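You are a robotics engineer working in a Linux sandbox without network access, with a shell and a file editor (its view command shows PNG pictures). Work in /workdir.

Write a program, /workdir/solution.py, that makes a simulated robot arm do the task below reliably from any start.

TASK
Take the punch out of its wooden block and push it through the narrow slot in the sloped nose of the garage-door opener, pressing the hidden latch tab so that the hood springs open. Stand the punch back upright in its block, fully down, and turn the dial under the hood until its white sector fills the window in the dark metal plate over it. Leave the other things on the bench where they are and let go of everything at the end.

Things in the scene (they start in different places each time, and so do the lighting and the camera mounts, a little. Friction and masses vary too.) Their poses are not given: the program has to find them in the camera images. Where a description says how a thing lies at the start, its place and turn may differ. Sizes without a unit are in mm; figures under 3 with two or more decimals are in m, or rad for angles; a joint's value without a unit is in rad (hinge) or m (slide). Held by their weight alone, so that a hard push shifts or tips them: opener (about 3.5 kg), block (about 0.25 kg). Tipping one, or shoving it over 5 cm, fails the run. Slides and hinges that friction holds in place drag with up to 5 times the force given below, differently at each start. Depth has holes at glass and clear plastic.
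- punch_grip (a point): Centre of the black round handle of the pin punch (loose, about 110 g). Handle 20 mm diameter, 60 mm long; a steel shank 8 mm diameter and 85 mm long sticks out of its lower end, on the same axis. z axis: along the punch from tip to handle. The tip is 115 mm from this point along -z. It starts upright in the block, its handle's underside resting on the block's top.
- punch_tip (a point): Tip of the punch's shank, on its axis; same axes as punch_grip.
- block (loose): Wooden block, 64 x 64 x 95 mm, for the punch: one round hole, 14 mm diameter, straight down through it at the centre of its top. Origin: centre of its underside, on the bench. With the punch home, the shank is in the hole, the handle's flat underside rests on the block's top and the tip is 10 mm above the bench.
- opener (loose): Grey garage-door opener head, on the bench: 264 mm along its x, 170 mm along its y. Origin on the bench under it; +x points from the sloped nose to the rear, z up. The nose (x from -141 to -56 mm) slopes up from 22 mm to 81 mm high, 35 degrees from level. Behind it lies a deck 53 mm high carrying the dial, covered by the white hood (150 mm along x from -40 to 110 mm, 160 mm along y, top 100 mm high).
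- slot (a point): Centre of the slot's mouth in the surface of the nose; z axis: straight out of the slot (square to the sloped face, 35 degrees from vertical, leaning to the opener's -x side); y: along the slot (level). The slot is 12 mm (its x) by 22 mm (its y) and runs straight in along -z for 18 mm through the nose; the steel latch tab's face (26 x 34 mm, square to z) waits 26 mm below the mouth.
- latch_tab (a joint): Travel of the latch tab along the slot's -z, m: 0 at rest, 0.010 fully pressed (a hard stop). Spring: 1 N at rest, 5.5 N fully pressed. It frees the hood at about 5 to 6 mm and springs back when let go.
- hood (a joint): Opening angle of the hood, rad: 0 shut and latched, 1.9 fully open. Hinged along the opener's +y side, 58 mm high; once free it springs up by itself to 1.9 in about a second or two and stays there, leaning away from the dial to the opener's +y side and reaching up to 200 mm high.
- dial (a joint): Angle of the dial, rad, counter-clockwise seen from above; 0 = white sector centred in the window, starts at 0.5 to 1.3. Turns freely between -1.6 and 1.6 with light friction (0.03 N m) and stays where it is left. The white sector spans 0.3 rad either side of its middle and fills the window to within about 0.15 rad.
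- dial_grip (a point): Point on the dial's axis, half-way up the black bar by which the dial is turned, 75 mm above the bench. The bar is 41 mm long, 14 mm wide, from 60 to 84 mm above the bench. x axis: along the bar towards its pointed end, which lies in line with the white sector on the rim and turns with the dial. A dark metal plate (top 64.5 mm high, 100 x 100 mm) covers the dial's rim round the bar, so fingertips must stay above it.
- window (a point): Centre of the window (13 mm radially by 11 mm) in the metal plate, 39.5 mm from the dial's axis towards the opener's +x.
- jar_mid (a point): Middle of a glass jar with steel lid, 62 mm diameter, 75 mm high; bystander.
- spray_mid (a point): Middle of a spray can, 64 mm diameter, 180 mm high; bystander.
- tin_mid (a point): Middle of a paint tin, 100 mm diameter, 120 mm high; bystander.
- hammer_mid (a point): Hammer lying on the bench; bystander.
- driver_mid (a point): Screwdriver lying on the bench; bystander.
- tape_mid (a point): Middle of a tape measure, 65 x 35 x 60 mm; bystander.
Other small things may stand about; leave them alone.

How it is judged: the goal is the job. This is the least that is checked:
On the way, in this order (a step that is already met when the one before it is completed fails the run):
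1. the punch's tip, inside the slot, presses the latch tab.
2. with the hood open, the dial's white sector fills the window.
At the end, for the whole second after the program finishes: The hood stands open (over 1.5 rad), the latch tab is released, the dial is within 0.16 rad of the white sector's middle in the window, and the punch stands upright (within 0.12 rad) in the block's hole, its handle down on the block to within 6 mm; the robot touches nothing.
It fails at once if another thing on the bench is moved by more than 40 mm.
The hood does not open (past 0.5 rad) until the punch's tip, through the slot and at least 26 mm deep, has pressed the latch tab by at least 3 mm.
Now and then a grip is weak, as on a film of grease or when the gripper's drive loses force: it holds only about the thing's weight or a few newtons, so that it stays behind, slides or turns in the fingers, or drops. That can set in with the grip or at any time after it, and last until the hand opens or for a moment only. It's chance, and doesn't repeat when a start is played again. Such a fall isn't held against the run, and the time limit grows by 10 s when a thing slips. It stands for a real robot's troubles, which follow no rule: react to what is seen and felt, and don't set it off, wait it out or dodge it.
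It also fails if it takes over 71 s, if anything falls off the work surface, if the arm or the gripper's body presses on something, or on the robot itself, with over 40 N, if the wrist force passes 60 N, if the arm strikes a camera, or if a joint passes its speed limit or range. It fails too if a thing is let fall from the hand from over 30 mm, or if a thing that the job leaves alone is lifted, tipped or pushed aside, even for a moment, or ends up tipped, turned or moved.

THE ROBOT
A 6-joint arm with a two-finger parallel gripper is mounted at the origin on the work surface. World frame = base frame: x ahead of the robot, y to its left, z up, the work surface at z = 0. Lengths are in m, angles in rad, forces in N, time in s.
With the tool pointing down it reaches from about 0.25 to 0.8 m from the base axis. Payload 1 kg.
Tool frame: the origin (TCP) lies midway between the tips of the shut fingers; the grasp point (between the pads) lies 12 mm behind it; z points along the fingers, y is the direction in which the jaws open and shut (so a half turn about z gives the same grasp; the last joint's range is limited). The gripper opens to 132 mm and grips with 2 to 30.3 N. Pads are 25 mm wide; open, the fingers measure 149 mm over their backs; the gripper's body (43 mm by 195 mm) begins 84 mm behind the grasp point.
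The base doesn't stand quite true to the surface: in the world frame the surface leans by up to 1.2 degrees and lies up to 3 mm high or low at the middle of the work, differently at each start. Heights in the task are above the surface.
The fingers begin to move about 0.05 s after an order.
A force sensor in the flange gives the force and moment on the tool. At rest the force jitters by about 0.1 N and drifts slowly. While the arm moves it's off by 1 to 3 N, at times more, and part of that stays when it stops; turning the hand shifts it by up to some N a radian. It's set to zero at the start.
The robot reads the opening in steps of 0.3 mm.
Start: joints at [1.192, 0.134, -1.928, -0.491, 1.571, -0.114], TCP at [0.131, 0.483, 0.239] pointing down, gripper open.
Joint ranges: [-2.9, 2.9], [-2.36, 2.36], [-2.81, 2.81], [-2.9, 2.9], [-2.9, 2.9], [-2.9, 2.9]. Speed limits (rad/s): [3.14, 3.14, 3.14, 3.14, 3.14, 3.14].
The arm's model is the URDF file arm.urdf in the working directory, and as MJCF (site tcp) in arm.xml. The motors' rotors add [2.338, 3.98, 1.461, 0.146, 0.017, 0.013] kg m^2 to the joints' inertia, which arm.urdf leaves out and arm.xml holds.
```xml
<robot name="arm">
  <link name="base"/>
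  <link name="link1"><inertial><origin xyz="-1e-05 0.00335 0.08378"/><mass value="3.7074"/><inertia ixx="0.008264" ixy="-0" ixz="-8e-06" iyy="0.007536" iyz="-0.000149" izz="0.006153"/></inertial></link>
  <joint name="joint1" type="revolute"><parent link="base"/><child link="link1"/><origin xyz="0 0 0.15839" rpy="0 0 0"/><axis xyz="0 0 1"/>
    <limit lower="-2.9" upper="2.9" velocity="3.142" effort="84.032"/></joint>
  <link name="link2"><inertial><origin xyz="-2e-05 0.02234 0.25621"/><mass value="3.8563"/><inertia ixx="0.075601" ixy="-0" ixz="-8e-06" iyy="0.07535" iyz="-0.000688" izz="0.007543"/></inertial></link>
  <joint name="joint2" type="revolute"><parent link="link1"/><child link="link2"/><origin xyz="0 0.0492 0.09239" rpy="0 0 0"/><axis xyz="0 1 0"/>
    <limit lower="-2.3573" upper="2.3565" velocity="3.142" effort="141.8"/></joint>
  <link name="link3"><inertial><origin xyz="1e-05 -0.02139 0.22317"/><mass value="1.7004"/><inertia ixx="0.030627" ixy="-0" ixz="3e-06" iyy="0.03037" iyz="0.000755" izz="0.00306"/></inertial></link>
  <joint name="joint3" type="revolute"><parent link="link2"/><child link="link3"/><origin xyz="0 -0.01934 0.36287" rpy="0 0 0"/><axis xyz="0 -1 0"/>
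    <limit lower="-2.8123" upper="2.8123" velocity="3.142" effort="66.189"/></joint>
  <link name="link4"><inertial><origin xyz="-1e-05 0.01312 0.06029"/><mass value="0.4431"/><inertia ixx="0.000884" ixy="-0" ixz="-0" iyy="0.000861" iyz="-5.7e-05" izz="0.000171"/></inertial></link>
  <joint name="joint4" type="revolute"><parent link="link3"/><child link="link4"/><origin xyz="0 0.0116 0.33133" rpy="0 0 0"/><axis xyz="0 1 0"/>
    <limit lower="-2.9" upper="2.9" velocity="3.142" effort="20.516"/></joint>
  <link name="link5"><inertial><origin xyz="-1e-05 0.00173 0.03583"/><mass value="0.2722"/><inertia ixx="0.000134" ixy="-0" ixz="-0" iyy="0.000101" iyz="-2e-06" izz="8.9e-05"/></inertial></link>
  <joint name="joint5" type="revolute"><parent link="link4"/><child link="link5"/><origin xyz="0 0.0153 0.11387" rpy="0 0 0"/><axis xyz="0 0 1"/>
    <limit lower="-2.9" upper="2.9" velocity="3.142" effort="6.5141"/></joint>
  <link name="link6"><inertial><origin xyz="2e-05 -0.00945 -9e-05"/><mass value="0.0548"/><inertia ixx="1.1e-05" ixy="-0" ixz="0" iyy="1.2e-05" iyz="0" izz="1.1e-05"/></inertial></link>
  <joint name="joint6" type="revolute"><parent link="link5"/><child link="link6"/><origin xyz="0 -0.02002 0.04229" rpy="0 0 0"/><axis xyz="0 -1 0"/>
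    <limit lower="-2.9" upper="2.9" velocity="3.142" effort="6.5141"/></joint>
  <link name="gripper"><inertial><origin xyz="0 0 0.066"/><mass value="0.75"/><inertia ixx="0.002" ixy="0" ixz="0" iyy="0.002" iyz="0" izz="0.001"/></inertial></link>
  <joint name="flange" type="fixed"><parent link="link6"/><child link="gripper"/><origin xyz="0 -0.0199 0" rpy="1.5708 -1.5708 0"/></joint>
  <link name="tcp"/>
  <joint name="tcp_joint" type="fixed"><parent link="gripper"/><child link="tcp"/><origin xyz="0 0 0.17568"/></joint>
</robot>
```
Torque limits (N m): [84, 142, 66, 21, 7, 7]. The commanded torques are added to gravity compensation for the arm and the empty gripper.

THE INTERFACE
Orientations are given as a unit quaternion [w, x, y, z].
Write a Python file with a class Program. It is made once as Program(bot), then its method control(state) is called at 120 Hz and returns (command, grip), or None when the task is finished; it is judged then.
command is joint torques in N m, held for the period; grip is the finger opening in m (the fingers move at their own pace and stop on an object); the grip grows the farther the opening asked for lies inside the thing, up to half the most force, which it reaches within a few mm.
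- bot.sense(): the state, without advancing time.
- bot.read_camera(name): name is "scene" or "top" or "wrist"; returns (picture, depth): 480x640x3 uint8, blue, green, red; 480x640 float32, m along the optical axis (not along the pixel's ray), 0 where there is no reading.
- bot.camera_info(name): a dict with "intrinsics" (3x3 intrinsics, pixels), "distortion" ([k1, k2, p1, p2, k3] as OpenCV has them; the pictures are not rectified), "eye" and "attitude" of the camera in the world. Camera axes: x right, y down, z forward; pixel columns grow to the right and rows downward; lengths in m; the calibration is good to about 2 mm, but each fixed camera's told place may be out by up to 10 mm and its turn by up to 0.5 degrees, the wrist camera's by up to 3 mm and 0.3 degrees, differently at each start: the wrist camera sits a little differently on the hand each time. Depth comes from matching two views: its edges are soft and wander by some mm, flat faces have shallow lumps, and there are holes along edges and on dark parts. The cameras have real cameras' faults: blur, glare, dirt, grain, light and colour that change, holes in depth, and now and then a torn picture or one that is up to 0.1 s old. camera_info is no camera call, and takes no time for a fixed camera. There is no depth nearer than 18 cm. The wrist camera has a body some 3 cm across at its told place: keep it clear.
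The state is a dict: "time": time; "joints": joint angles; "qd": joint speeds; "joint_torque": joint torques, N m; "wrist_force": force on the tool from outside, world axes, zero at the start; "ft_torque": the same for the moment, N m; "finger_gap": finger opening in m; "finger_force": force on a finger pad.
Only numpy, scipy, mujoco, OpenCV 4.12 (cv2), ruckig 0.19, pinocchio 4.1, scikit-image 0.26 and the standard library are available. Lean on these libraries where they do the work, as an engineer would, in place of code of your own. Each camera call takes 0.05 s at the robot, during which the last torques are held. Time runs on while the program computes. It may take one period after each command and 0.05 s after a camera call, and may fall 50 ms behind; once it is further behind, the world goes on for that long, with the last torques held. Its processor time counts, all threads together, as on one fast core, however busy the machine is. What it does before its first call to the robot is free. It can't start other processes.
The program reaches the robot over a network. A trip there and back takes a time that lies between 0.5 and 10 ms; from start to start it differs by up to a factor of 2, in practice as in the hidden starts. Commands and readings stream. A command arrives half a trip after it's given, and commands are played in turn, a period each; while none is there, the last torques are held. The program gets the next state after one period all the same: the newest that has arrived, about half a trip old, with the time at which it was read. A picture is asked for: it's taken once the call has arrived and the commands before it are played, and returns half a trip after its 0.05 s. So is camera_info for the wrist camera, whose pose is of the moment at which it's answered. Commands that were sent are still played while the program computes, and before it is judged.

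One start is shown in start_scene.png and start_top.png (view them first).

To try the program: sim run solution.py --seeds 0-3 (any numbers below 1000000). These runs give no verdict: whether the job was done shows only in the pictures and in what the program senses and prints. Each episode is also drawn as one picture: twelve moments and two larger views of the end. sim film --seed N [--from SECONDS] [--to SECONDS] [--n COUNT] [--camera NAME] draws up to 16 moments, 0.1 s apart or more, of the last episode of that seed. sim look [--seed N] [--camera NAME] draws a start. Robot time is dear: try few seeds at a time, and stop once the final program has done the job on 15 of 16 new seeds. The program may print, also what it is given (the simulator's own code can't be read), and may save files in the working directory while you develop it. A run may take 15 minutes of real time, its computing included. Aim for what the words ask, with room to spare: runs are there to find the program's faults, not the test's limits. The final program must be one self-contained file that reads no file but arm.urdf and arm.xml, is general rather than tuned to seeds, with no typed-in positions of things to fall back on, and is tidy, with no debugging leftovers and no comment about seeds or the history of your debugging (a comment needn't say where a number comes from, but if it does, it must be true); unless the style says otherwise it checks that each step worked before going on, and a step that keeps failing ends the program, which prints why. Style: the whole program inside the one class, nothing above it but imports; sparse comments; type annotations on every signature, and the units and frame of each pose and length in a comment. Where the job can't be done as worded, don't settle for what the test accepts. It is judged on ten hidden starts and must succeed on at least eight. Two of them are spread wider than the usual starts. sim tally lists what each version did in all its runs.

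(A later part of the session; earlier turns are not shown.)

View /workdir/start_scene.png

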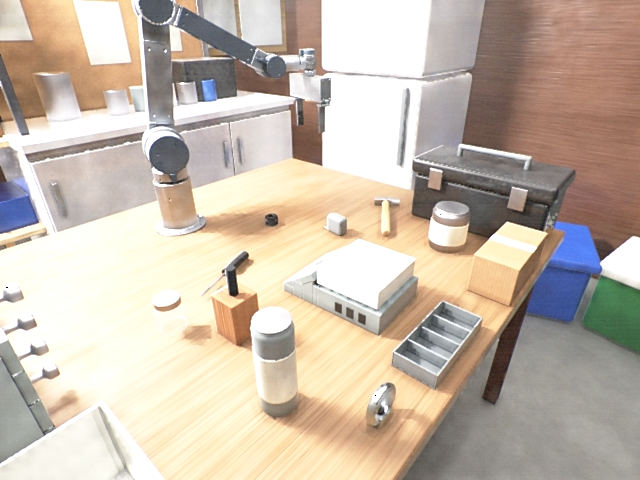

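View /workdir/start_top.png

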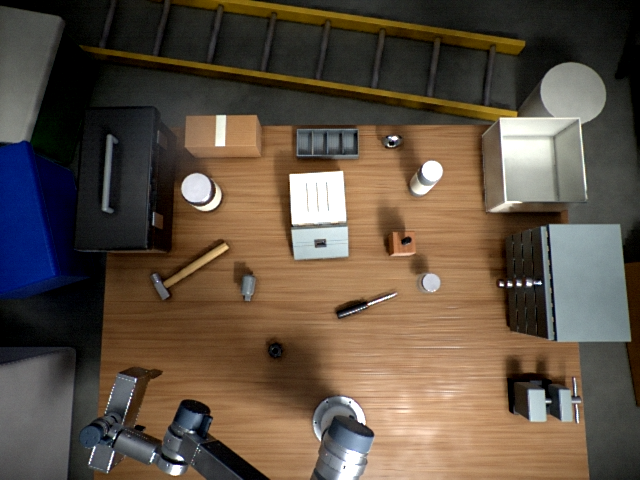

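```bash
cd /workdir; sed -i '/self\.dbg/d' solution.py; sed -i 's/window > 1.1 \* black + 15/window > black + 10/; s/return bool(abs(top - self.HANDLE) < 0.006)/return bool(self.HANDLE \/ 2 < top < self.HANDLE + 0.004)/' solution.py; cat -n solution.py | sed -n 1,470p
```

```bash
cd /workdir; cat -n solution.py | sed -n '470,900p'
```

```text
     1	import itertools
     2	from collections.abc import Callable, Generator, Iterable
     3	from typing import Any, NamedTuple
     4	
     5	import cv2
     6	import mujoco
     7	import numpy as np
     8	from scipy import ndimage, optimize
     9	from scipy.spatial.transform import Rotation
    10	
    11	
    12	class Program:
    13	    """Unlatches the opener's hood with the punch, stows the punch and sets the dial.
    14	
    15	    Lengths are in m, angles in rad, forces in N. A pose is a 4x4 matrix. Poses and points
    16	    are in the world frame unless a comment names another; heights are above the bench.
    17	    A punch pose has its origin at the tip and z towards the handle.
    18	    Each step is a generator that yields once per control period.
    19	    """
    20	
    21	    class Failure(Exception):
    22	        pass
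    23	
    24	    class View(NamedTuple):
    25	        picture: np.ndarray
    26	        depth: np.ndarray  # m along the optical axis, 0 where unknown
    27	        points: np.ndarray  # m, world, one per pixel
    28	        camera: np.ndarray  # pose, world
    29	        intrinsics: np.ndarray
    30	        distortion: np.ndarray
    31	
    32	    class Dial(NamedTuple):
    33	        centre: np.ndarray  # m, world: the middle of the plate's top
    34	        angle: float  # rad, of the bar from the opener's x
    35	        is_set: bool
    36	
    37	    DT = 1 / 120  # s
    38	    JOINT_RANGE = np.array([2.84, 2.3, 2.76, 2.84, 2.84, 2.84])  # rad, inside the limits
    39	    TORQUE_MAX = np.array([84, 141, 66, 20, 6.5, 6.5])  # N m
    40	    DRY_FRICTION = np.array([3.9, 7.3, 3.2, 0.8, 0.33, 0.3])  # N m
    41	    WET_FRICTION = np.array([3.0, 4.0, 1.9, 0.32, 0.3, 0.24])  # N m s
    42	    TOP_SPEED, TOP_ACCELERATION = 2.2, 6.0  # rad/s, rad/s^2
    43	    KP, KD, KI, K_FRICTION = 500.0, 34.0, 2000.0, 1500.0  # per unit of inertia
    44	
    45	    OPEN, AJAR = 0.132, 0.05  # m, finger openings
    46	    DOWN = np.diag([1.0, -1.0, -1.0])
    47	    SHANK, HANDLE = 0.085, 0.06  # m, lengths
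    48	    BLOCK_TOP, PLATE_TOP, BAR_TOP = 0.095, 0.0645, 0.084  # m, heights
    49	    NOSE_SLOPE = np.radians(35)
    50	    SLOT = np.array([-0.0985, 0.0, 0.0515])  # m, opener frame: the middle of the nose
    51	    DIAL = np.array([0.035, 0.0, PLATE_TOP])  # m, opener frame: the middle of the plate
    52	    FLATTEST = 1.02  # rad, of the punch against the fingers; beyond it the shank is too near for depth
    53	    HOVER = 0.028  # m, of the tip over a mouth
    54	
    55	    CELL = 0.004  # m, height map
    56	    MAP_CORNER = np.array([0.0, -0.64])  # m, world x and y
    57	    MAP_SHAPE = (240, 320)
    58	
    59	    def __init__(self, bot: Any) -> None:
    60	        self.bot = bot
    61	        self.model = mujoco.MjModel.from_xml_path("arm.xml")
    62	        self.model.opt.gravity[:] = 0
    63	        self.data = mujoco.MjData(self.model)
    64	        self.state: dict[str, Any] = {}
    65	        self.q_ref, self.qd_ref, self.qdd_ref = np.zeros((3, 6))
    66	        self.integral = np.zeros(6)
    67	        self.friction = self.DRY_FRICTION.copy()
    68	        self.grip = self.OPEN
    69	        self.rays: dict[str, np.ndarray] = {}
    70	        self.bench = np.eye(4)  # pose, world; z is the surface's normal
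    71	        self.opener = np.eye(4)  # pose, world
    72	        self.slot = np.eye(4)  # pose, world
    73	        self.plate = np.eye(4)  # pose, world: the middle of the plate over the dial
    74	        self.hole = np.eye(4)  # pose, world: the middle of the block's top
    75	        self.heights = np.zeros(self.MAP_SHAPE, np.float32)  # m
    76	        self.obstacles = self.heights  # m, the heights grown by a margin
    77	        self.held: np.ndarray | None = None  # punch pose, tool frame
    78	        self.handle_foot = np.eye(4)  # pose, world: the underside of the standing handle
    79	        self.last_seen = np.zeros(3)  # m, world: where the punch was last known to be
    80	        self.camera_shift = np.zeros(3)  # m, tool frame: what the wrist camera adds to true places
    81	        self.grip_tilt = 0.0  # rad, of the punch against the fingers
    82	        self.shank_seen = False
    83	        self.grip_trusted = False
    84	        self.hood_open = False
    85	        self.script = self.job()
    86	
    87	    def control(self, state: dict[str, Any]) -> tuple[np.ndarray, float] | None:
    88	        self.state = state
    89	        if self.held is not None and state["finger_gap"] > 0.005:
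    90	            self.last_seen = self.world(self.fk(state["joints"]) @ self.held, np.array([0, 0, 0.09]))
    91	        try:
    92	            next(self.script)
    93	        except StopIteration:
    94	            return None
    95	        except self.Failure as why:
    96	            print(f"Giving up at {state['time']:.1f} s: {why}")
    97	            return None
    98	        return self.torque(), self.grip
    99	
   100	    def report(self, text: str) -> None:
   101	        print(f"{self.state['time']:5.1f} s: {text}")
   102	
   103	    # ---- The job
   104	
   105	    def job(self) -> Generator[None, None, None]:
   106	        self.q_ref = self.state["joints"].copy()
   107	        yield from self.retry(self.survey, "the opener and the block weren't found")
   108	        yield from self.retry(self.locate_slot, "the slot wasn't found")
   109	        yield from self.use_punch()
   110	        yield from self.retry(self.set_dial, "the dial couldn't be set", 4)
   111	        self.report("done")
   112	
   113	    def retry(self, step: Callable[[], Generator[None, None, bool]], complaint: str,
   114	              tries: int = 3) -> Generator[None, None, None]:
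   115	        for _ in range(tries):
   116	            if (yield from step()):
   117	                return
   118	            self.report(complaint)
   119	        raise self.Failure(f"{complaint} in {tries} tries")
   120	
   121	    def survey(self) -> Generator[None, None, bool]:
   122	        """Rough poses and the obstacles, from the fixed cameras."""
   123	        maps = []
   124	        for name in ("top", "scene"):
   125	            view = yield from self.look(name)
   126	            points = view.points[view.depth > 0]
   127	            points = points[self.on_map(points) & (points[:, 2] < 0.45)]
   128	            points = points[(points[:, 2] < 0.15) | (points[:, 0] > self.fk(self.q_ref)[0, 3] + 0.15)]  # not the arm
   129	            self.bench = self.fit_plane(points, np.eye(4), (0.03, 0.012, 0.006))
   130	            heights = np.full(self.MAP_SHAPE, -1, np.float32)
   131	            np.maximum.at(heights, self.cells(points), self.height(points))
   132	            maps.append(heights)
   133	        merged = np.maximum(*maps)
   134	
   135	        grid = np.stack(np.meshgrid(*[np.arange(-50, 51) * self.CELL] * 2, indexing="ij"), -1)
   136	        fits = []
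   137	        for yaw in np.arange(-1.0, 1.01, 0.1):
   138	            x, y = np.moveaxis(grid @ self.turn("z", yaw)[:2, :2], -1, 0)
   139	            y = np.abs(y)
   140	            hood = (np.abs(x - 0.035) < 0.071) & (y < 0.076)
   141	            low_nose = (np.abs(x + 0.12) < 0.015) & (y < 0.08)
   142	            high_nose = (np.abs(x + 0.078) < 0.017) & (y < 0.08)
   143	            around = (np.abs(x + 0.022) < 0.143) & (y < 0.115) & ((x < -0.148) | (y > 0.095))
   144	            fits.append((*self.match(maps[0], [(hood, 0.088, 0.112), (low_nose, 0.018, 0.052),
   145	                                               (high_nose, 0.048, 0.085), (around, -0.02, 0.015)]), yaw))
   146	        opener_score, place, yaw = max(fits, key=lambda fit: fit[0])
   147	        self.opener = self.upright(place, 0, yaw)
   148	        self.slot = self.opener @ self.pose(self.turn("y", -self.NOSE_SLOPE), self.SLOT)
   149	        # A tilted grip lets the hand stand nearly upright at the slot, which keeps the elbow unfolded.
   150	        self.grip_tilt = np.radians(np.interp(np.hypot(*self.slot[:2, 3]), (0.40, 0.45), (35, 25)))
   151	
   152	        r = np.linalg.norm(grid, axis=-1)
   153	        block_score, place = self.match(merged, [((r > 0.016) & (r < 0.031), 0.083, 0.107),
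   154	                                                 (r < 0.008, 0.11, 0.17),
   155	                                                 ((r > 0.058) & (r < 0.075), -0.02, 0.08)])
   156	        self.hole = self.upright(place, self.BLOCK_TOP)
   157	
   158	        self.heights = cv2.medianBlur(np.maximum(merged, 0), 3)
   159	        by_handle = self.cells(place + grid[r < 0.04])
   160	        self.heights[by_handle] = np.minimum(self.heights[by_handle], self.BLOCK_TOP)
   161	        self.grow_obstacles()
   162	        return opener_score > 0.7 and block_score > 0.65
   163	
   164	    def locate_slot(self) -> Generator[None, None, bool]:
   165	        """Looks from where the hand will later aim, so that the camera's errors cancel."""
   166	        yield from self.travel(self.over(self.slot, self.HOVER) @ np.linalg.inv(self.grasp()))
   167	        return self.see_slot((yield from self.look()))
   168	
   169	    def use_punch(self) -> Generator[None, None, None]:
   170	        """Presses the latch and stows the punch, going by where the punch turns out to be."""
   171	        failures: dict[str, int] = {}
   172	        step = None
   173	        while True:
   174	            if self.held is None:
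   175	                at_home = step != self.lay_punch and (yield from self.inspect_block())
   176	                if at_home and self.hood_open:
   177	                    return
   178	                step = self.take_punch if at_home else self.retrieve_punch
   179	            elif self.held_awkwardly():
   180	                step = self.lay_punch
   181	            else:
   182	                step = self.press_latch if self.grip_trusted and not self.hood_open else self.stow_punch
   183	            name = step.__name__
   184	            worked = yield from step(failures.get(name, 0))
   185	            self.report(f"{name} {'worked' if worked else 'failed'}")
   186	            if self.held is None and self.grip == 0:  # rise clear of a punch that has stayed behind
   187	                yield from self.slide(self.shifted(self.fk(self.q_ref), [0, 0, 0.05]), 0.12)
   188	            failures[name] = failures.get(name, 0) + (not worked)
   189	            if failures[name] >= 4:
   190	                raise self.Failure(f"{name} keeps failing")
   191	
   192	    def inspect_block(self) -> Generator[None, None, bool]:
   193	        """Locates the block and tells whether the punch stands in it, fully down."""
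   194	        self.grip = self.AJAR
   195	        for lift in (0.012, 0.04, 0.08):  # m
   196	            yield from self.travel(self.best_approach(self.hole, self.grasp(), (lift, -self.SHANK)))
   197	            view = yield from self.look()
   198	            if self.see_block(view):
   199	                return self.see_handle(view)
   200	        raise self.Failure("the block can't be made out")
   201	
   202	    def take_punch(self, attempt: int) -> Generator[None, None, bool]:
   203	        up = self.hole[:3, 2]
   204	        above = self.best_approach(self.handle_foot, self.grasp(), (0.0, -self.SHANK))
   205	        yield from self.travel(above)
   206	        if (yield from self.slide(self.shifted(above, -self.SHANK * up), 0.11, 8)):
   207	            yield from self.slide(above, 0.12)
   208	            return False
   209	        yield from self.close_fingers()
   210	        self.held, self.grip_trusted = self.grasp(), True
   211	        yield from self.slide(self.shifted(above, self.HOVER * up), 0.12)
   212	        yield from self.check_grip(0.009)
   213	        if not (self.shank_seen and self.grip_trusted):
   214	            return False
   215	        self.camera_shift[1] = self.held[1, 3]
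   216	        return True
   217	
   218	    def press_latch(self, attempt: int) -> Generator[None, None, bool]:
   219	        yield from self.travel(self.best_approach(self.slot, self.held, (self.HOVER, -0.036), [0.0]))
   220	        if (yield from self.aim(self.slot)) is None or not self.grip_trusted:
   221	            return False
   222	        out = self.slot[:3, 2]
   223	        for aside in (0.0, 0.002, -0.002):  # m, across the slot
   224	            mouth = self.slot @ self.pose(np.eye(3), [aside, 0, 0]) @ np.linalg.inv(self.held)
   225	            yield from self.slide(self.shifted(mouth, 0.008 * out), 0.05)
   226	            jammed = yield from self.slide(self.shifted(mouth, -0.021 * out), 0.03, 5)
   227	            if not jammed:  # on to the tab's stop, 0.036 m deep
   228	                yield from self.slide(self.shifted(mouth, -0.038 * out), 0.011, 7)
   229	                yield from self.wait(0.1)
   230	            self.report(f"the tip went {-1000 * self.local(self.slot, self.tip())[2]:.0f} mm into the slot")
   231	            yield from self.slide(self.shifted(mouth, self.HOVER * out), 0.08)
   232	            view = yield from self.check_grip()
   233	            if not (jammed and self.shank_seen and self.grip_trusted):
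   234	                break
   235	        if not self.see_hood_open(view):
   236	            yield from self.wait(1.0)
   237	            view = yield from self.look()
   238	        self.hood_open = self.see_hood_open(view)
   239	        if self.hood_open:
   240	            self.add_open_hood()
   241	        else:
   242	            self.grip_trusted = False
   243	        return self.hood_open
   244	
   245	    def stow_punch(self, attempt: int) -> Generator[None, None, bool]:
   246	        if self.tip_is_in(self.hole):
   247	            yield from self.slide(self.over(self.hole, self.HOVER, self.azimuth(self.hole))
   248	                                  @ np.linalg.inv(self.held), 0.08)
   249	        yield from self.travel(self.best_approach(self.hole, self.held, (self.HOVER, -self.SHANK)))
   250	        view = yield from self.aim(self.hole)
   251	        if view is None:
   252	            return False
   253	        outlined = self.see_block(view)
   254	        if not self.see_hole(view, 0.006 if outlined else 0.014) and not outlined:
   255	            return False
   256	        up = self.hole[:3, 2]
   257	        aside = (0.0, 0.0, 0.004, -0.004)[attempt]  # m, in the plane of the pads
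   258	        mouth = (self.over(self.hole, 0, self.azimuth(self.hole)) @ self.pose(np.eye(3), [aside, 0, 0])
   259	                 @ np.linalg.inv(self.held))
   260	        yield from self.slide(self.shifted(mouth, 0.008 * up), 0.05)
   261	        if (yield from self.slide(self.shifted(mouth, -0.012 * up), 0.025, 4.5)):
   262	            yield from self.slide(self.shifted(mouth, self.HOVER * up), 0.08)
   263	            return False
   264	        if not (yield from self.slide(self.shifted(mouth, (0.007 - self.SHANK) * up), 0.07, 6)):
   265	            yield from self.slide(self.shifted(mouth, (-0.004 - self.SHANK) * up), 0.011, 4)
   266	        self.report(f"the tip went {-1000 * self.local(self.hole, self.tip())[2]:.0f} mm into the block")
   267	        self.grip, self.held, self.last_seen = self.AJAR, None, self.hole[:3, 3]
   268	        yield from self.wait(0.4)
   269	        yield from self.slide(self.shifted(mouth, 0.01 * up), 0.14)
   270	        return True
   271	
   272	    def retrieve_punch(self, attempt: int) -> Generator[None, None, bool]:
   273	        """Picks up a punch that has fallen, or has stayed behind in the slot."""
   274	        punch = yield from self.search()
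   275	        if punch is None:
   276	            return False
   277	        view = yield from self.look_down(self.world(punch, np.array([0, 0, 0.08])), 0.15)
   278	        punch = self.see_punch(view, self.last_seen)
   279	        if punch is None:
   280	            return False
   281	        plan = self.plan_pickup(punch, view)
   282	        if plan is None:
   283	            self.report("no way to get the fingers round the punch")
   284	            return False
   285	        tool, self.grip = plan
   286	        above = self.shifted(tool, -0.06 * tool[:3, 2])
   287	        yield from self.travel(above)
   288	        if not (yield from self.slide(self.shifted(tool, -0.012 * tool[:3, 2]), 0.06, 6)):
   289	            if (yield from self.slide(self.shifted(tool, 0.002 * tool[:3, 2]), 0.014, 4)):
   290	                yield from self.slide(self.shifted(self.fk(self.q_ref), [0, 0, 0.001]), 0.02)
   291	            yield from self.close_fingers()
   292	        if self.grip > 0 or not 0.005 < self.state["finger_gap"] < 0.024:
   293	            self.grip = plan[1]
   294	            yield from self.wait(0.3)
   295	            yield from self.slide(above, 0.1)
   296	            return False
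   297	        tool = self.fk(self.q_ref)
   298	        seen = np.linalg.inv(tool) @ punch
   299	        tip = [seen[0, 3], self.camera_shift[1], seen[2, 3]]
   300	        self.held = self.pose(self.turn("y", np.arctan2(-seen[0, 2], -seen[2, 2])) @ self.DOWN, tip)
   301	        self.grip_trusted = False
   302	        sunk = self.tip_is_in(self.slot) or self.tip_is_in(self.hole)
   303	        yield from self.slide(self.shifted(tool, 0.07 * (punch if sunk else self.bench)[:3, 2]), 0.08)
   304	        yield from self.check_grip()
   305	        return self.held is not None
   306	
   307	    def lay_punch(self, attempt: int) -> Generator[None, None, bool]:
   308	        """Lays an awkwardly held punch on clear bench, where it can be gripped better."""
   309	        free = ndimage.distance_transform_edt(self.heights < 0.012) * self.CELL  # m
   310	        options = []
   311	        for r, bearing, side in itertools.product((0.3, 0.36, 0.44, 0.54), np.arange(-1.05, 1.1, 0.15), (-1, 1)):
   312	            handle = self.upright(r * np.array([np.cos(bearing), np.sin(bearing)]), 0.01, bearing + side * np.pi / 2)
   313	            punch = handle @ self.pose(self.turn("y", -np.pi / 2), [self.SHANK + self.HANDLE / 2, 0, 0])
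   314	            tool = punch @ np.linalg.inv(self.held)
   315	            room = free[self.cells(np.array([handle[:3, 3], punch[:3, 3]]))].min()
   316	            options.append((self.cost([tool]) + 100 * max(0.13 - room, 0), tool))
   317	        cost, tool = min(options, key=lambda option: option[0])
   318	        if cost > 12:
   319	            raise self.Failure("there is no clear bench to lay the punch on")
   320	        yield from self.travel(self.shifted(tool, [0, 0, 0.05]))
   321	        if not (yield from self.slide(self.shifted(tool, [0, 0, 0.01]), 0.06, 5)):
   322	            yield from self.slide(self.shifted(tool, [0, 0, -0.006]), 0.014, 4)
   323	        self.grip, self.held = self.AJAR, None
   324	        yield from self.wait(0.4)
   325	        yield from self.slide(self.shifted(tool, [0, 0, 0.06]), 0.12)
   326	        return True
   327	
   328	    def search(self) -> Generator[None, None, np.ndarray | None]:
   329	        """Looks over the bench, nearest first, and returns the pose of the loose punch."""
   330	        self.grip = self.OPEN
   331	        here = self.last_seen[:2]
   332	        places = [r * np.array([np.cos(a), np.sin(a)]) for r in (0.33, 0.62) for a in (-0.65, 0.0, 0.65)]
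   333	        for place in [here, *sorted(places, key=lambda p: np.linalg.norm(p - here))]:
   334	            punch = self.see_punch((yield from self.look_down(self.upright(place, 0)[:3, 3], 0.27)))
   335	            if punch is not None:
   336	                self.last_seen = self.world(punch, np.array([0, 0, 0.115]))
   337	                return punch
   338	        return None
   339	
   340	    def look_down(self, point: np.ndarray, lift: float) -> Generator[None, None, View]:
   341	        """Looks at a point from the nearest free pose at least `lift` m over it."""
   342	        bearing = np.arctan2(point[1], point[0])
   343	        options = []
   344	        for extra in (0.0, 0.05, 0.1):
   345	            for yaw in (0.0, -1.2, 1.2):
   346	                rotation = self.turn("z", bearing + yaw) @ self.turn("y", -0.15) @ self.DOWN
   347	                for back in (0.03, 0.12):
   348	                    tool = self.pose(rotation, point + [0, 0, lift + extra] - back * rotation[:, 0])
   349	                    options.append((self.cost([tool], True) + 15 * (extra + back), tool))
   350	        cost, tool = min(options, key=lambda option: option[0])
   351	        if np.isfinite(cost):
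   352	            yield from self.travel(tool)
   353	        return (yield from self.look())
   354	
   355	    def plan_pickup(self, punch: np.ndarray, view: View) -> tuple[np.ndarray, float] | None:
   356	        """Tool pose and finger opening (m). The hand leans over the handle so that it can stand the punch up."""
   357	        axis = punch[:3, 2] @ self.bench[:3, :3]
   358	        lean, heading = np.arccos(axis[2]), np.arctan2(-axis[1], -axis[0])
   359	        points = view.points[view.depth > 0]
   360	        near = self.local(punch, points)
   361	        others = points[(np.linalg.norm(near - [0, 0, 0.115], axis=1) < 0.12) & (self.height(points) > 0.006)
   362	                        & ((np.hypot(near[:, 0], near[:, 1]) > 0.0135) | (near[:, 2] > 0.15))][::2]
   363	        options = []
   364	        slants, skews = (0.7, 0.6, 0.3, 0.0, -0.3, -0.6), (0, -0.15, 0.15, -0.3, 0.3)  # rad
   365	        reaches, insets = (0.106, 0.096, 0.118, 0.128, 0.066, 0.05, 0.035), (0.014, 0.004)  # m, from tip and TCP
   366	        for slant, skew, reach, inset in itertools.product(slants, skews, reaches, insets):
   367	            tilt = max(lean - slant, self.grip_tilt)
   368	            rotation = self.bench[:3, :3] @ self.turn("z", heading + skew) @ self.turn("y", tilt - lean) @ self.DOWN
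   369	            centre = self.world(punch, np.array([0, 0, reach]))
   370	            room = max(self.height(centre), 0.01) - 0.0125 * abs(np.sin(tilt - lean))  # m, under the pads' corner
   371	            tool = self.pose(rotation, centre + min(room / np.cos(tilt - lean), inset) * rotation[:, 2])
   372	            x, y, z = self.local(tool, others).T
   373	            y = y[(np.abs(x) < 0.015) & (z < 0.002)]
   374	            by_shank = reach < self.SHANK
   375	            awkward = (6 * (by_shank or tilt > self.FLATTEST) + 3 * abs(0.7 - slant) * (not by_shank)
   376	                       + 3 * abs(slant) * by_shank + 10 * abs(skew) + 50 * abs(reach - 0.106) - 100 * inset)
   377	            for play, side in ((0.02, 0.0), (0.012, 0.0), (0.012, 0.004), (0.012, -0.004)):  # m
   378	                gap = play + (0.008 if by_shank else 0.02)
   379	                in_the_way = np.sum(np.abs(y - side) < gap / 2 + 0.011)
   380	                if in_the_way < 25:
   381	                    options.append((awkward + 0.3 * in_the_way + 100 * (0.02 - play + abs(side)),
   382	                                    self.shifted(tool, (side - self.camera_shift[1]) * rotation[:, 1]), gap))
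   383	        best, least = None, np.inf
   384	        for awkward, tool, gap in sorted(options, key=lambda option: option[0]):
   385	            if awkward > least:
   386	                break
   387	            cost = awkward + self.cost([self.shifted(tool, -0.06 * tool[:3, 2]), tool])
   388	            if cost < least:
   389	                best, least = (tool, gap), cost
   390	        return best
   391	
   392	    def set_dial(self) -> Generator[None, None, bool]:
   393	        self.grip = self.OPEN
   394	        yield from self.travel(self.over_dial(0, 0.08))
   395	        first = self.see_dial((yield from self.look()))
   396	        if first is None:
   397	            return False
   398	        if first.is_set:
   399	            return True
   400	        turned = self.over_dial(first.angle, 0.08)
   401	        yield from self.slide(turned, 0.1)
   402	        second = self.see_dial((yield from self.look()))
   403	        if second is None:
   404	            return False
   405	
   406	        # Seen from two sides, the plate shows how far the camera sits from its told place.
   407	        if abs(first.angle) > 0.4:
   408	            spread = (turned - self.over_dial(0, 0.08))[:2, :2]
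   409	            shift = np.linalg.solve(spread, (second.centre - first.centre)[:2])
   410	            self.camera_shift[:2] = np.clip(shift, -0.006, 0.006)
   411	        self.plate[:3, 3] = second.centre - turned[:3, :3] @ self.camera_shift
   412	        yield from self.turn_dial((first.angle + second.angle) / 2)
   413	
   414	        self.grip = self.OPEN
   415	        yield from self.slide(self.over_dial(0, 0.08), 0.06)
   416	        last = self.see_dial((yield from self.look()))
   417	        return last is not None and last.is_set
   418	
   419	    def turn_dial(self, angle: float) -> Generator[None, None, None]:
   420	        """Feels for the top of the bar, so that the fingertips stay over the plate, and turns it to 0."""
   421	        bar = self.BAR_TOP - self.PLATE_TOP
   422	        self.grip = 0.0
   423	        yield from self.slide(self.over_dial(angle, bar + 0.012), 0.05)
   424	        if (yield from self.slide(self.over_dial(angle, bar - 0.01), 0.012, 4)):
   425	            bar = self.local(self.plate, self.fk(self.state["joints"])[:3, 3])[2]
   426	            yield from self.slide(self.over_dial(angle, bar + 0.005), 0.03)
   427	            self.grip = 0.036
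   428	            yield from self.wait(0.4)
   429	            if not (yield from self.slide(self.over_dial(angle, bar - 0.014), 0.03, 6)):
   430	                yield from self.close_fingers()
   431	                yield from self.slide(self.over_dial(0, bar - 0.014), 0.05)
   432	                yield from self.wait(0.15)
   433	                self.grip = 0.036
   434	                yield from self.wait(0.35)
   435	        yield from self.slide(self.shifted(self.fk(self.q_ref), 0.03 * self.plate[:3, 2]), 0.08)
   436	
   437	    def over_dial(self, angle: float, lift: float) -> np.ndarray:
   438	        """Tool pose `lift` m over the middle of the plate, with the jaws square to a bar at `angle`."""
   439	        return self.plate @ self.pose(self.turn("z", angle) @ self.DOWN, [0, 0, lift])
   440	
   441	    # ---- Holding the punch
   442	
   443	    def grasp(self) -> np.ndarray:
   444	        """The usual punch pose, tool frame: the handle's middle lies 0.016 m behind the TCP."""
   445	        rotation = self.turn("y", self.grip_tilt) @ self.DOWN
   446	        return self.pose(rotation, np.array([0, 0, -0.016]) - (self.SHANK + self.HANDLE / 2) * rotation[:, 2])
   447	
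   448	    def held_awkwardly(self) -> bool:
   449	        by_shank = self.state["finger_gap"] < 0.012
   450	        return bool(by_shank or not self.shank_seen or self.held[2, 2] > -np.cos(self.FLATTEST + 0.05))
   451	
   452	    def tip_is_in(self, mouth: np.ndarray) -> bool:
   453	        x, y, z = self.local(mouth, self.tip())
   454	        return bool(np.hypot(x, y) < 0.015 and z < 0.012)
   455	
   456	    def tip(self) -> np.ndarray:
   457	        return (self.fk(self.state["joints"]) @ self.held)[:3, 3]
   458	
   459	    def close_fingers(self) -> Generator[None, None, None]:
   460	        self.grip = 0.0
   461	        for _ in range(round(1.2 / self.DT)):
   462	            if self.state["finger_force"] > 10:
   463	                break
   464	            yield
   465	        yield from self.wait(0.1)
   466	
   467	    def check_grip(self, tolerance: float = 0.02) -> Generator[None, None, View]:
   468	        """Measures how the punch sits in the fingers; distrusts the grip if the tip is `tolerance` m off."""
   469	        for _ in range(2):
   470	            view = yield from self.look()
```

```text
   470	            view = yield from self.look()
   471	            self.shank_seen = False
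   472	            if self.state["finger_gap"] < 0.005:
   473	                self.report("the punch has slipped out of the fingers")
   474	                self.held = None
   475	                return view
   476	            if self.state["finger_gap"] < 0.012:
   477	                return view
   478	            seen = self.see_shank(view)
   479	            self.shank_seen = seen is not None
   480	            if self.shank_seen:
   481	                self.held = seen
   482	                break
   483	        if self.grip_trusted and np.linalg.norm((self.held - self.grasp())[[0, 2], 3]) > tolerance:
   484	            self.report("the punch has moved in the fingers")
   485	            self.grip_trusted = False
   486	        return view
   487	
   488	    def aim(self, mouth: np.ndarray) -> Generator[None, None, View | None]:
   489	        """Hovers the tip over a mouth until it's seen where it was expected; None if it never is."""
   490	        for _ in range(3):
   491	            expected = self.held[:3, 3]
   492	            view = yield from self.check_grip()
   493	            if not self.shank_seen:
   494	                break
   495	            if np.linalg.norm(self.held[:3, 3] - expected) < 0.008:
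   496	                return view
   497	            yield from self.slide(self.best_approach(mouth, self.held, (self.HOVER,), [self.azimuth(mouth)]), 0.08)
   498	        return None
   499	
   500	    # ---- Seeing
   501	
   502	    def look(self, name: str = "wrist") -> Generator[None, None, View]:
   503	        """The median of three frames taken at rest, which gets rid of torn and stale ones."""
   504	        yield from self.wait(0.15 if name == "wrist" else self.DT)
   505	        frames = [self.bot.read_camera(name) for _ in range(3)]
   506	        info = self.bot.camera_info(name)
   507	        picture, depth = (np.maximum(np.minimum(a, b), np.minimum(np.maximum(a, b), c))
   508	                          for a, b, c in zip(*frames))
   509	        if name not in self.rays:
   510	            pixels = np.stack(np.meshgrid(np.arange(640.0), np.arange(480.0)), -1).reshape(-1, 1, 2)
   511	            flat = cv2.undistortPoints(pixels, info["intrinsics"], info["distortion"])
   512	            self.rays[name] = np.dstack([flat.reshape(480, 640, 2), np.ones((480, 640))])
   513	        camera = self.pose(Rotation.from_quat(info["attitude"], scalar_first=True).as_matrix(), info["eye"])
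   514	        points = self.world(camera, self.rays[name] * depth[..., None])
   515	        yield from self.wait(self.DT)
   516	        return self.View(picture, depth, points, camera, info["intrinsics"], info["distortion"])
   517	
   518	    def project(self, view: View, points: np.ndarray) -> np.ndarray:
   519	        """Pixels (column, row) of points; cv2.projectPoints is too slow for this many."""
   520	        seen = self.local(view.camera, points)
   521	        x, y = np.moveaxis(np.clip(seen[..., :2] / np.maximum(seen[..., 2:], 0.01), -1.2, 1.2), -1, 0)
   522	        k1, k2, p1, p2, k3 = view.distortion
   523	        r2 = x * x + y * y
   524	        radial = 1 + r2 * (k1 + r2 * (k2 + r2 * k3)) + 2 * (p1 * y + p2 * x)
   525	        flat = np.stack([x * radial + p2 * r2, y * radial + p1 * r2], -1)
   526	        return (flat * np.diag(view.intrinsics)[:2] + view.intrinsics[:2, 2]).astype(np.float32)
   527	
   528	    def rectify(self, view: View, plane: np.ndarray, half: float) -> tuple[np.ndarray, np.ndarray, np.ndarray]:
   529	        """Resamples the plane's xy square of +-half m: grid (m, plane frame), colour, relief (m, nan if unknown)."""
   530	        steps = np.arange(-half, half + 1e-6, 0.0005)
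   531	        grid = np.stack(np.meshgrid(steps, steps, [0.0], indexing="ij"), -1)[:, :, 0]
   532	        pixels = self.project(view, self.world(plane, grid))
   533	        colour = cv2.remap(view.picture.astype(np.float32), pixels, None, cv2.INTER_LINEAR)
   534	        relief = np.where(view.depth > 0, self.local(plane, view.points)[..., 2], np.nan).astype(np.float32)
   535	        return grid, colour, cv2.remap(relief, pixels, None, cv2.INTER_NEAREST, borderValue=np.nan)
   536	
   537	    def fit_plane(self, points: np.ndarray, plane: np.ndarray, bands: Iterable[float]) -> np.ndarray:
   538	        """Moves a pose's xy plane onto the points that lie within ever narrower bands (m) of it."""
   539	        points = points[::1 + len(points) // 20000]
   540	        for band in bands:
   541	            near = self.local(plane, points)
   542	            near = near[np.abs(near[:, 2]) < band]
   543	            if len(near) < 100:
   544	                break
   545	            a, b, c = np.linalg.lstsq(np.c_[near[:, :2], np.ones(len(near))], near[:, 2], rcond=None)[0]
   546	            plane = plane @ self.pose(Rotation.from_rotvec([b, -a, 0]).as_matrix(), [0, 0, c])
   547	        return plane
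   548	
   549	    def match(self, heights: np.ndarray, parts: list[tuple[np.ndarray, float, float]]) -> tuple[float, np.ndarray]:
   550	        """Score (0 to 1) and place (m, world xy) where masks best cover their ranges of height."""
   551	        score = np.zeros(self.MAP_SHAPE, np.float32)
   552	        for mask, low, high in parts:
   553	            fits = np.where(heights < -0.5, 0.3, (heights > low) & (heights < high)).astype(np.float32)
   554	            score += cv2.filter2D(fits, -1, (mask / mask.sum()).astype(np.float32), borderType=cv2.BORDER_CONSTANT)
   555	        best = np.unravel_index(score.argmax(), score.shape)
   556	        return float(score[best]) / len(parts), self.MAP_CORNER + np.array(best) * self.CELL
   557	
   558	    def see_slot(self, view: View) -> bool:
   559	        points = view.points[(view.depth > 0) & (view.depth < 0.6)]
   560	        self.bench = self.fit_plane(points, self.bench, (0.015, 0.005, 0.002))
   561	        x, y, _ = self.local(self.slot, points).T
   562	        on_nose = points[(np.abs(x) < 0.036) & (np.abs(y) < 0.068)]
   563	        nose = self.fit_plane(on_nose, self.slot, (0.02, 0.006, 0.003, 0.002))
   564	        facing = nose[:3, 2] @ self.bench[:3, :3]
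   565	        if abs(np.arccos(facing[2]) - self.NOSE_SLOPE) > 0.06:
   566	            return False
   567	        attitude = self.bench[:3, :3] @ self.turn("z", np.arctan2(-facing[1], -facing[0]))
   568	        nose[:3, :3] = attitude @ self.turn("y", -self.NOSE_SLOPE)
   569	
   570	        grid, colour, relief = self.rectify(view, nose, 0.045)
   571	        x, y = np.abs(grid[..., 0]), np.abs(grid[..., 1])
   572	        sunk = self.correlate((relief < -0.003).astype(np.float32), (x < 0.006) & (y < 0.011))
   573	        sunk[(x > 0.025) | (y > 0.025)] = 0
   574	        if sunk.max() < 0.3:
   575	            return False
   576	        rough = grid[sunk > 0.9 * sunk.max()].mean(0)
   577	        # The edges of the mouth and of its metal rim, whichever way the light makes them run.
   578	        grey = np.log(colour.mean(-1) + 10)
   579	        across, along = (np.sqrt(np.abs(ndimage.gaussian_filter(grey, 1.0, order))) for order in ((1, 0), (0, 1)))
   580	        score = np.zeros_like(grey)
   581	        for half_x, half_y in ((0.006, 0.011), (0.014, 0.018)):
   582	            score += self.correlate(across, (np.abs(x - half_x) < 0.0003) & (y < half_y))
   583	            score += self.correlate(along, (np.abs(y - half_y) < 0.0003) & (x < half_x))
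   584	        score[np.linalg.norm(grid - rough, axis=-1) > 0.005] = 0
   585	        self.slot = self.pose(nose[:3, :3], self.world(nose, self.peak(grid, score)))
   586	        self.opener = self.pose(attitude, self.slot[:3, 3] - attitude @ self.SLOT)
   587	        self.plate = self.opener @ self.pose(np.eye(3), self.DIAL)
   588	        return True
   589	
   590	    @staticmethod
   591	    def correlate(image: np.ndarray, mask: np.ndarray) -> np.ndarray:
   592	        return cv2.filter2D(image, -1, (mask / mask.sum()).astype(np.float32))
   593	
   594	    @staticmethod
   595	    def peak(grid: np.ndarray, score: np.ndarray) -> np.ndarray:
   596	        i, j = np.unravel_index(score.argmax(), score.shape)
   597	        window = np.s_[max(i - 1, 0):i + 2, max(j - 1, 0):j + 2]
   598	        weights = score[window] - score[window].min() + 1e-9
   599	        return np.average(grid[window].reshape(-1, 3), 0, weights.ravel())
   600	
   601	    def see_block(self, view: View) -> bool:
   602	        points = view.points[view.depth > 0]
   603	        near = self.local(self.hole, points)
   604	        near = near[(np.hypot(near[:, 0], near[:, 1]) < 0.075) & (np.abs(near[:, 2]) < 0.014)]
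   605	        if len(near) < 500:
   606	            return False
   607	        level = np.median(near[:, 2])
   608	        top = near[np.abs(near[:, 2] - level) < 0.003]
   609	        raster = np.zeros((101, 101), np.uint8)
   610	        raster[tuple(np.round(top[:, :2] / 0.0015 + 50).astype(int).T)] = 1
   611	        raster = ndimage.binary_opening(ndimage.binary_closing(raster))
   612	        if raster.sum() < 300:
   613	            return False
   614	        centre, sides, _ = cv2.minAreaRect(np.argwhere(raster).astype(np.float32))
   615	        whole = bool(np.abs(np.array(sides) * 0.0015 - 0.064).max() < 0.009)
   616	        shift = np.r_[whole * (np.array(centre) - 50) * 0.0015, level]
   617	        self.hole = self.pose(self.bench[:3, :3], self.world(self.hole, shift))
   618	        return whole
   619	
   620	    def see_handle(self, view: View) -> bool:
   621	        """Whether the handle stands on the block; notes the pose of its underside."""
   622	        near = self.local(self.hole, view.points[view.depth > 0])
   623	        near = near[(np.hypot(near[:, 0], near[:, 1]) < 0.018) & (near[:, 2] > 0.008) & (near[:, 2] < 0.1)]
   624	        self.handle_foot = self.hole
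   625	        if len(near) < 60:
   626	            return False
   627	        top = np.percentile(near[:, 2], 95)
   628	        side = near[near[:, 2] < top - 0.005, :2]
   629	        if len(side) > 50:
   630	            fit = optimize.least_squares(lambda c: 1000 * (np.linalg.norm(side - c, axis=1) - 0.01), np.zeros(2),
   631	                                         bounds=(-0.005, 0.005), loss="cauchy")
   632	            self.handle_foot = self.hole @ self.pose(np.eye(3), [*fit.x, 0])
   633	        return bool(self.HANDLE / 2 < top < self.HANDLE + 0.004)
   634	
   635	    def see_hole(self, view: View, within: float) -> bool:
   636	        """Refines the middle of the block by its dark hole, if that shows `within` m of it."""
   637	        grid, colour, relief = self.rectify(view, self.hole, 0.025)
   638	        r = np.linalg.norm(grid, axis=-1)
   639	        bright = colour[..., 2]
   640	        bright = np.where(relief > 0.006, np.median(bright), bright) / np.median(bright)
   641	        score = self.correlate(bright, (r > 0.0075) & (r < 0.0105)) - self.correlate(bright, r < 0.007)
   642	        score[r > within] = 0
   643	        if score.max() > 0.2:
   644	            self.hole = self.hole @ self.pose(np.eye(3), self.peak(grid, score))
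   645	        return bool(score.max() > 0.2)
   646	
   647	    def see_shank(self, view: View) -> np.ndarray | None:
   648	        """Punch pose, tool frame, from the thin line of depth points that runs out from between the pads."""
   649	        depth = np.where(view.depth > 0, view.depth, 9.0)
   650	        thin = depth + 0.01 < np.minimum(np.roll(depth, 22, 1), np.roll(depth, -22, 1))
   651	        pads = np.array([0, 0, -0.018])  # m, tool frame
   652	        points = self.local(self.fk(self.state["joints"]), view.points[thin]) - pads
   653	        points = points[(np.abs(points[:, 1]) < 0.022) & (np.linalg.norm(points, axis=1) < 0.18)]
   654	        votes, tilt, offset = 0, 0.0, 0.0
   655	        for angle in np.arange(-0.5, 1.5, 0.02):
   656	            counts, edges = np.histogram(points @ self.turn("y", angle)[:, 0], 70, (-0.035, 0.035))
   657	            counts = np.convolve(counts, np.ones(3), "same")
   658	            if counts.max() > votes:
   659	                votes, tilt, offset = counts.max(), angle, edges[counts.argmax()]
   660	        if votes < 200:
   661	            return None
   662	        shank = points @ self.turn("y", tilt)
   663	        shank = shank[np.abs(shank[:, 0] - offset + 0.001) < 0.004]
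   664	        along = np.sort(shank[:, 2])
   665	        run = max(np.split(along, np.flatnonzero(along[8:] - along[:-8] > 0.004) + 5), key=len)
   666	        if len(run) < 200 or run[-1] - run[0] < 0.035:
   667	            return None
   668	        end = run[-8]
   669	        x, y, z = (shank[(shank[:, 2] > max(run[0], end - self.SHANK + 0.012)) & (shank[:, 2] < end - 0.004)]
   670	                   - [0, 0, end]).T
   671	        skew, side = self.fit_line(z, y, 0.004)
   672	        aside = y - skew * z - side
   673	        crest = np.abs(aside) < 0.0025
   674	        if crest.sum() < 60 or abs(skew) > 0.25:
   675	            return None
   676	        slope, offset = self.fit_line(z[crest], x[crest] - np.sqrt(0.004**2 - aside[crest]**2), 0.001)
   677	        return self.pose(self.turn("y", tilt + slope) @ self.turn("x", -skew) @ self.DOWN,
   678	                         self.turn("y", tilt) @ [offset, side, end] + pads)
   679	
   680	    @staticmethod
   681	    def fit_line(x: np.ndarray, y: np.ndarray, scatter: float) -> np.ndarray:
   682	        return optimize.least_squares(lambda line: (np.polyval(line, x) - y) / scatter, np.polyfit(x, y, 1),
   683	                                      loss="cauchy").x
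   684	
   685	    def see_hood_open(self, view: View) -> bool:
   686	        x, y, z = self.local(self.opener, view.points[view.depth > 0]).T
   687	        under_hood = z[(x > -0.035) & (x < 0.1) & (np.abs(y) < 0.06)]
   688	        return bool(len(under_hood) > 300 and np.mean(under_hood < 0.075) > 0.7)
   689	
   690	    def see_dial(self, view: View) -> Dial | None:
   691	        grid, _, relief = self.rectify(view, self.plate, 0.07)
   692	        square = np.abs(grid).max(-1)
   693	        on_plate = relief[(square > 0.03) & (square < 0.042) & np.isfinite(relief)]
   694	        if len(on_plate) < 1000:
   695	            return None
   696	        plate = self.over(self.plate, np.median(on_plate))
   697	        grid, _, relief = self.rectify(view, plate, 0.07)
   698	        flat = (np.abs(relief) < 0.0025).astype(np.float32)
   699	        inside, outside = (np.abs(square - 0.048) < 0.0021), (np.abs(square - 0.0525) < 0.0021)
   700	        score = self.correlate(flat, inside) - self.correlate(flat, outside)
   701	        score[square > 0.012] = 0
   702	        plate = plate @ self.pose(np.eye(3), self.peak(grid, score))
   703	
   704	        near = self.local(plate, view.points[view.depth > 0])
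   705	        bar = near[(np.hypot(near[:, 0], near[:, 1]) < 0.028)
   706	                   & (np.abs(near[:, 2] - self.BAR_TOP + self.PLATE_TOP) < 0.003), :2]
   707	        if score.max() < 0.4 or len(bar) < 200:
   708	            return None
   709	        (xx, xy), (_, yy) = np.cov(bar.T)
   710	        angle = np.arctan2(2 * xy, xx - yy) / 2
   711	        angle += np.pi * (angle < -1.0)
   712	
   713	        grid, colour, _ = self.rectify(view, self.over(plate, -0.005), 0.046)
   714	        x, y, grey = grid[..., 0], np.abs(grid[..., 1]), colour.mean(-1)
   715	        black = np.median(grey[(np.abs(x) < 0.018) & (y > 0.012) & (y < 0.02)])
   716	        window = grey[(np.abs(x - 0.0395) < 0.0035) & (y < 0.0035)]
   717	        filled = np.mean(window > black + 10) > 0.85
   718	        return self.Dial(plate[:3, 3], float(angle), bool(filled and abs(angle) < 0.08))
   719	
   720	    def see_punch(self, view: View, near: np.ndarray | None = None) -> np.ndarray | None:
   721	        """Pose of the loose punch: a random search that starts on dark things that are new, or `near` a point."""
   722	        red = cv2.blur(view.picture[..., 2], (3, 3))
   723	        dark = red < 0.72 * np.median(red)
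   724	        if near is None:
   725	            starts = view.points[dark & (view.depth > 0)]
   726	            before = cv2.dilate(self.heights, np.ones((5, 5), np.uint8))[self.cells(starts)]
   727	            starts = starts[self.on_map(starts) & (self.height(starts) > before + 0.008) & (self.height(starts) < 0.19)]
   728	        else:
   729	            starts = view.points[view.depth > 0]
   730	            starts = starts[(np.linalg.norm(starts - near, axis=1) < 0.03) & (self.height(starts) > 0.008)]
   731	        if len(starts) < 30:
   732	            return None
   733	        starts = starts[np.unique(np.round(starts / 0.005), axis=0, return_index=True)[1]]
   734	        random = np.random.default_rng(0)
   735	        centres = starts[random.integers(len(starts), size=4000)] - [0, 0, 0.009]
   736	        axes = random.normal(size=centres.shape) * [1, 1, 0.7] * (self.height(centres)[:, None] > [-1, -1, 0.02])
   737	        for spread in (1.0, 0.8, 0.6, 0.4, 0.3, 0.2, 0.1, 0.05):
   738	            axes /= np.linalg.norm(axes, axis=1, keepdims=True)
   739	            scores = self.punch_likeness(view, dark, centres, axes)
   740	            best = np.argsort(-scores)[:int(5 + 100 * spread)]
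   741	            score, centre, axis = scores[best[0]], centres[best[0]], axes[best[0]]
   742	            centres, axes = np.tile(centres[best], (15, 1)), np.tile(axes[best], (15, 1))
   743	            noise = spread * random.normal(size=(len(axes), 7)) * (np.arange(len(axes)) >= len(best))[:, None]
   744	            centres = centres + 0.002 * noise[:, :3] + 0.012 * noise[:, 3:4] * axes
   745	            axes = (axes + 0.08 * noise[:, 4:]) * np.where(noise[:, :1] > 1, -1, 1)
   746	        if score < 0.68:
   747	            return None
   748	        rotation = Rotation.align_vectors([axis], [[0, 0, 1]])[0].as_matrix()
   749	        return self.pose(rotation, centre - (self.SHANK + self.HANDLE / 2) * axis)
   750	
   751	    def punch_likeness(self, view: View, dark: np.ndarray, centres: np.ndarray, axes: np.ndarray) -> np.ndarray:
   752	        """Scores (0 to 1) handle centres and axes: a surface where the punch's would be, and none round it."""
   753	        along = np.array([26, 13, 0, -13, -26, -38, -52, -66, -80, -94, -110, 35, -121]) / 1000  # m, from the centre
   754	        radius = np.where(np.abs(along) < 0.036, 0.01, 0.004)[:, None]  # m
   755	        core = centres[:, None] + along[:, None] * axes[:, None]
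   756	        side = np.cross(axes, view.camera[:3, 3] - centres)[:, None]
   757	        side /= np.linalg.norm(side, axis=-1, keepdims=True)
   758	        front = np.cross(side, axes[:, None])
   759	
   760	        def compare(points: np.ndarray) -> tuple[np.ndarray, np.ndarray, np.ndarray]:
   761	            """How far behind the points the seen surface lies (m), if that is known, and if it's dark."""
   762	            column, row = np.moveaxis(np.round(self.project(view, points)).astype(int), -1, 0)
   763	            at = np.clip(row, 0, 479), np.clip(column, 0, 639)
   764	            known = (view.depth[at] > 0) & (at[0] == row) & (at[1] == column)
   765	            return view.depth[at] - self.local(view.camera, points)[..., 2], known, dark[at]
   766	
   767	        behind, known, is_dark = compare(core + 0.9 * radius * front)
   768	        solid = np.where(known, 1 / (1 + (behind / 0.003)**2), 0.3)
   769	        score = solid[:, :11] * np.where(along[:11] > -0.03, 0.6 + 0.4 * is_dark[:, :11], 1)
   770	        for sign in (-1, 1):
   771	            behind, known, _ = compare(core + 0.9 * radius * front + sign * (radius + 0.003) * side)
   772	            score *= np.where(known, np.clip(np.abs(behind) / (1.5 * radius.T), 0.1, 1), 0.85)[:, :11]
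   773	            behind, known, _ = compare(core[:, :5] + 0.007 * front + sign * 0.006 * side)  # the handle's shoulders
   774	            score[:, :5] *= np.where(known, 0.3 + 0.7 / (1 + (behind / 0.006)**2), 0.85)
   775	        ends = (1 - 0.6 * solid[:, 11]) * (1 - 0.3 * solid[:, 12])
   776	        return np.sqrt(score[:, :5].mean(1) * score[:, 5:].mean(1)) * ends
   777	
   778	    # ---- Obstacles
   779	
   780	    def on_map(self, points: np.ndarray) -> np.ndarray:
   781	        cells = (points[:, :2] - self.MAP_CORNER) / self.CELL
   782	        return np.all((cells > 0) & (cells < np.array(self.MAP_SHAPE) - 1), 1)
   783	
   784	    def cells(self, points: np.ndarray) -> tuple[np.ndarray, ...]:
   785	        cells = np.round((points[:, :2] - self.MAP_CORNER) / self.CELL).astype(int)
   786	        return tuple(np.clip(cells, 0, np.array(self.MAP_SHAPE) - 1).T)
   787	
   788	    def height(self, points: np.ndarray) -> np.ndarray:
   789	        return (points - self.bench[:3, 3]) @ self.bench[:3, 2]
   790	
   791	    def grow_obstacles(self) -> None:
   792	        self.obstacles = cv2.dilate(self.heights, cv2.getStructuringElement(cv2.MORPH_ELLIPSE, (11, 11)))
   793	
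   794	    def add_open_hood(self) -> None:
   795	        hood = np.mgrid[-0.06:0.11:0.002, 0.1:0.17:0.002, 0:1].reshape(3, -1).T  # m, opener frame
   796	        self.heights[self.cells(self.world(self.opener, hood))] = 0.205
   797	        self.grow_obstacles()
   798	
   799	    def clearance(self, q: np.ndarray, whole_hand: bool) -> np.ndarray:
   800	        """Room (m) under points of the forearm, wrist and hand; `whole_hand` adds the fingers and punch."""
   801	        tool = self.fk(q)
   802	        body = np.mgrid[-0.022:0.023:0.044, -0.1:0.101:0.02, -0.17:-0.09:0.074].reshape(3, -1).T  # m, tool frame
   803	        camera = np.mgrid[0.068:0.1:0.03, -0.041:-0.01:0.03, -0.17:-0.13:0.03].reshape(3, -1).T
   804	        hand = [body, camera]
   805	        if whole_hand:
   806	            width = self.state["finger_gap"] / 2 + 0.009
   807	            hand.append(np.array([[0, -width, 0], [0, 0, 0], [0, width, 0]]))
   808	            if self.held is not None:
   809	                hand.append(self.world(self.held, np.outer([0, 0.03, 0.06], [0, 0, 1])))
   810	        joints = self.data.xpos[3:7]
   811	        links = np.linspace(joints[:-1], joints[1:], 7).reshape(-1, 1, 3)
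   812	        links = (links + 0.045 * np.r_[np.eye(3), -np.eye(3)]).reshape(-1, 3)
   813	        points = np.r_[self.world(tool, np.concatenate(hand)), links]
   814	        below = self.obstacles[self.cells(points)]
   815	        if self.held is None:
   816	            below[np.linalg.norm(points[:, :2] - self.hole[:2, 3], axis=1) < 0.035] = self.BLOCK_TOP + self.HANDLE
   817	        by_base = np.maximum(np.hypot(points[:, 0], points[:, 1]) - 0.085, points[:, 2] - 0.34)
   818	        return np.minimum(self.height(points) - below, by_base)
   819	
   820	    def azimuth(self, frame: np.ndarray) -> float:
   821	        x, y, _ = (self.fk(self.q_ref) @ self.held)[:3, 0] @ frame[:3, :3]
   822	        return float(np.arctan2(y, x))
   823	
   824	    def best_approach(self, frame: np.ndarray, grasp: np.ndarray, lifts: tuple[float, ...],
   825	                      azimuths: Iterable[float] = np.arange(24) * np.pi / 12) -> np.ndarray:
   826	        """Tool pose with the punch's tip lifts[0] m up the frame's z, turned about it to suit all the lifts."""
   827	        options = []
   828	        for azimuth in azimuths:
   829	            tools = [self.over(frame, lift, azimuth) @ np.linalg.inv(grasp) for lift in lifts]
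   830	            options.append((self.cost(tools), tools[0]))
   831	        cost, tool = min(options, key=lambda option: option[0])
   832	        if not np.isfinite(cost):
   833	            raise self.Failure("the place for the punch is out of reach")
   834	        return tool
   835	
   836	    def cost(self, tools: list[np.ndarray], whole_hand: bool = False) -> float:
   837	        """Weighs a straight approach: far to turn, near obstacles and near the arm's limits are bad."""
   838	        solutions = [self.ik(tool) for tool in tools]
   839	        if any(q is None for q in solutions):
   840	            return np.inf
   841	        room = min(self.clearance(q, whole_hand).min() for q in solutions)
   842	        if room < -0.008:
   843	            return np.inf
   844	        stretch = max(max(q[2] + 0.8, -2.55 - q[2], abs(q[4] - np.pi / 2) - 1.1, 0) for q in solutions)
   845	        return float(np.abs(solutions[0] - self.q_ref).max() + 200 * max(0.035 - room, 0) + 5 * stretch)
   846	
   847	    # ---- Moving
   848	
   849	    def wait(self, seconds: float) -> Generator[None, None, None]:
   850	        self.qd_ref, self.qdd_ref = np.zeros((2, 6))
   851	        for _ in range(round(seconds / self.DT)):
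   852	            yield
   853	
   854	    def follow(self, path: Callable[[float], np.ndarray], seconds: float,
   855	               blocked: Callable[[], bool]) -> Generator[None, None, bool]:
   856	        """Runs a joint path from 0 to 1; True if it was cut short."""
   857	        steps = int(seconds / self.DT) + 1
   858	        stopped = False
   859	        for u in np.linspace(0, 1, steps + 1)[1:]:
   860	            q = path(self.ease(u))
   861	            qd = (q - self.q_ref) / self.DT
   862	            self.q_ref, self.qd_ref, self.qdd_ref = q, qd, (qd - self.qd_ref) / self.DT
   863	            yield
   864	            stopped = blocked()
   865	            if stopped:
   866	                break
   867	        self.qd_ref, self.qdd_ref = np.zeros((2, 6))
   868	        return stopped
   869	
   870	    def travel(self, goal: np.ndarray) -> Generator[None, None, None]:
   871	        """Moves the tool to a pose along an arch that clears the obstacles."""
   872	        q0, q1 = self.q_ref, self.ik(goal)
   873	        if q1 is None:
   874	            raise self.Failure("a pose is out of reach")
   875	        start = self.fk(q0)
   876	        ends = [(start[:3, 3], self.clearance(q0, True)), (goal[:3, 3], self.clearance(q1, True))]
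   877	
   878	        def spare(q: np.ndarray) -> float:
   879	            """Clearance (m) beyond 0.025, or beyond what can be had this close to an end."""
   880	            place = self.fk(q)[:3, 3]
   881	            wanted = np.minimum(*(room - 0.003 + 0.3 * np.linalg.norm(place - end) for end, room in ends))
   882	            return float(np.min(self.clearance(q, True) - np.minimum(wanted, 0.025)))
   883	
   884	        u = np.linspace(0, 1, 21)
   885	        corners = [q0, q0, q1, q1]
   886	        best, most_room = list(corners), -np.inf
   887	        for lift in np.arange(0, 0.31, 0.03):
   888	            level = max(start[2, 3], goal[2, 3]) + lift
   889	            for i, end in ((1, start), (2, goal)):
   890	                raised = self.ik(self.shifted(end, [0, 0, min(level - end[2, 3], 3 * lift)]), corners[i])
   891	                corners[i] = corners[i] if raised is None else raised
   892	            room = min(spare(q) for q in self.bezier(corners, u))
   893	            if room > most_room:
   894	                best, most_room = list(corners), room
   895	            if room >= 0:
   896	                break
   897	        if most_room < -0.02:
   898	            raise self.Failure("there is no free path")
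   899	        timed = self.bezier(best, self.ease(u))
   900	        speed, acceleration = (np.abs(np.diff(timed, n, axis=0)).max(0) * 20**n for n in (1, 2))
```

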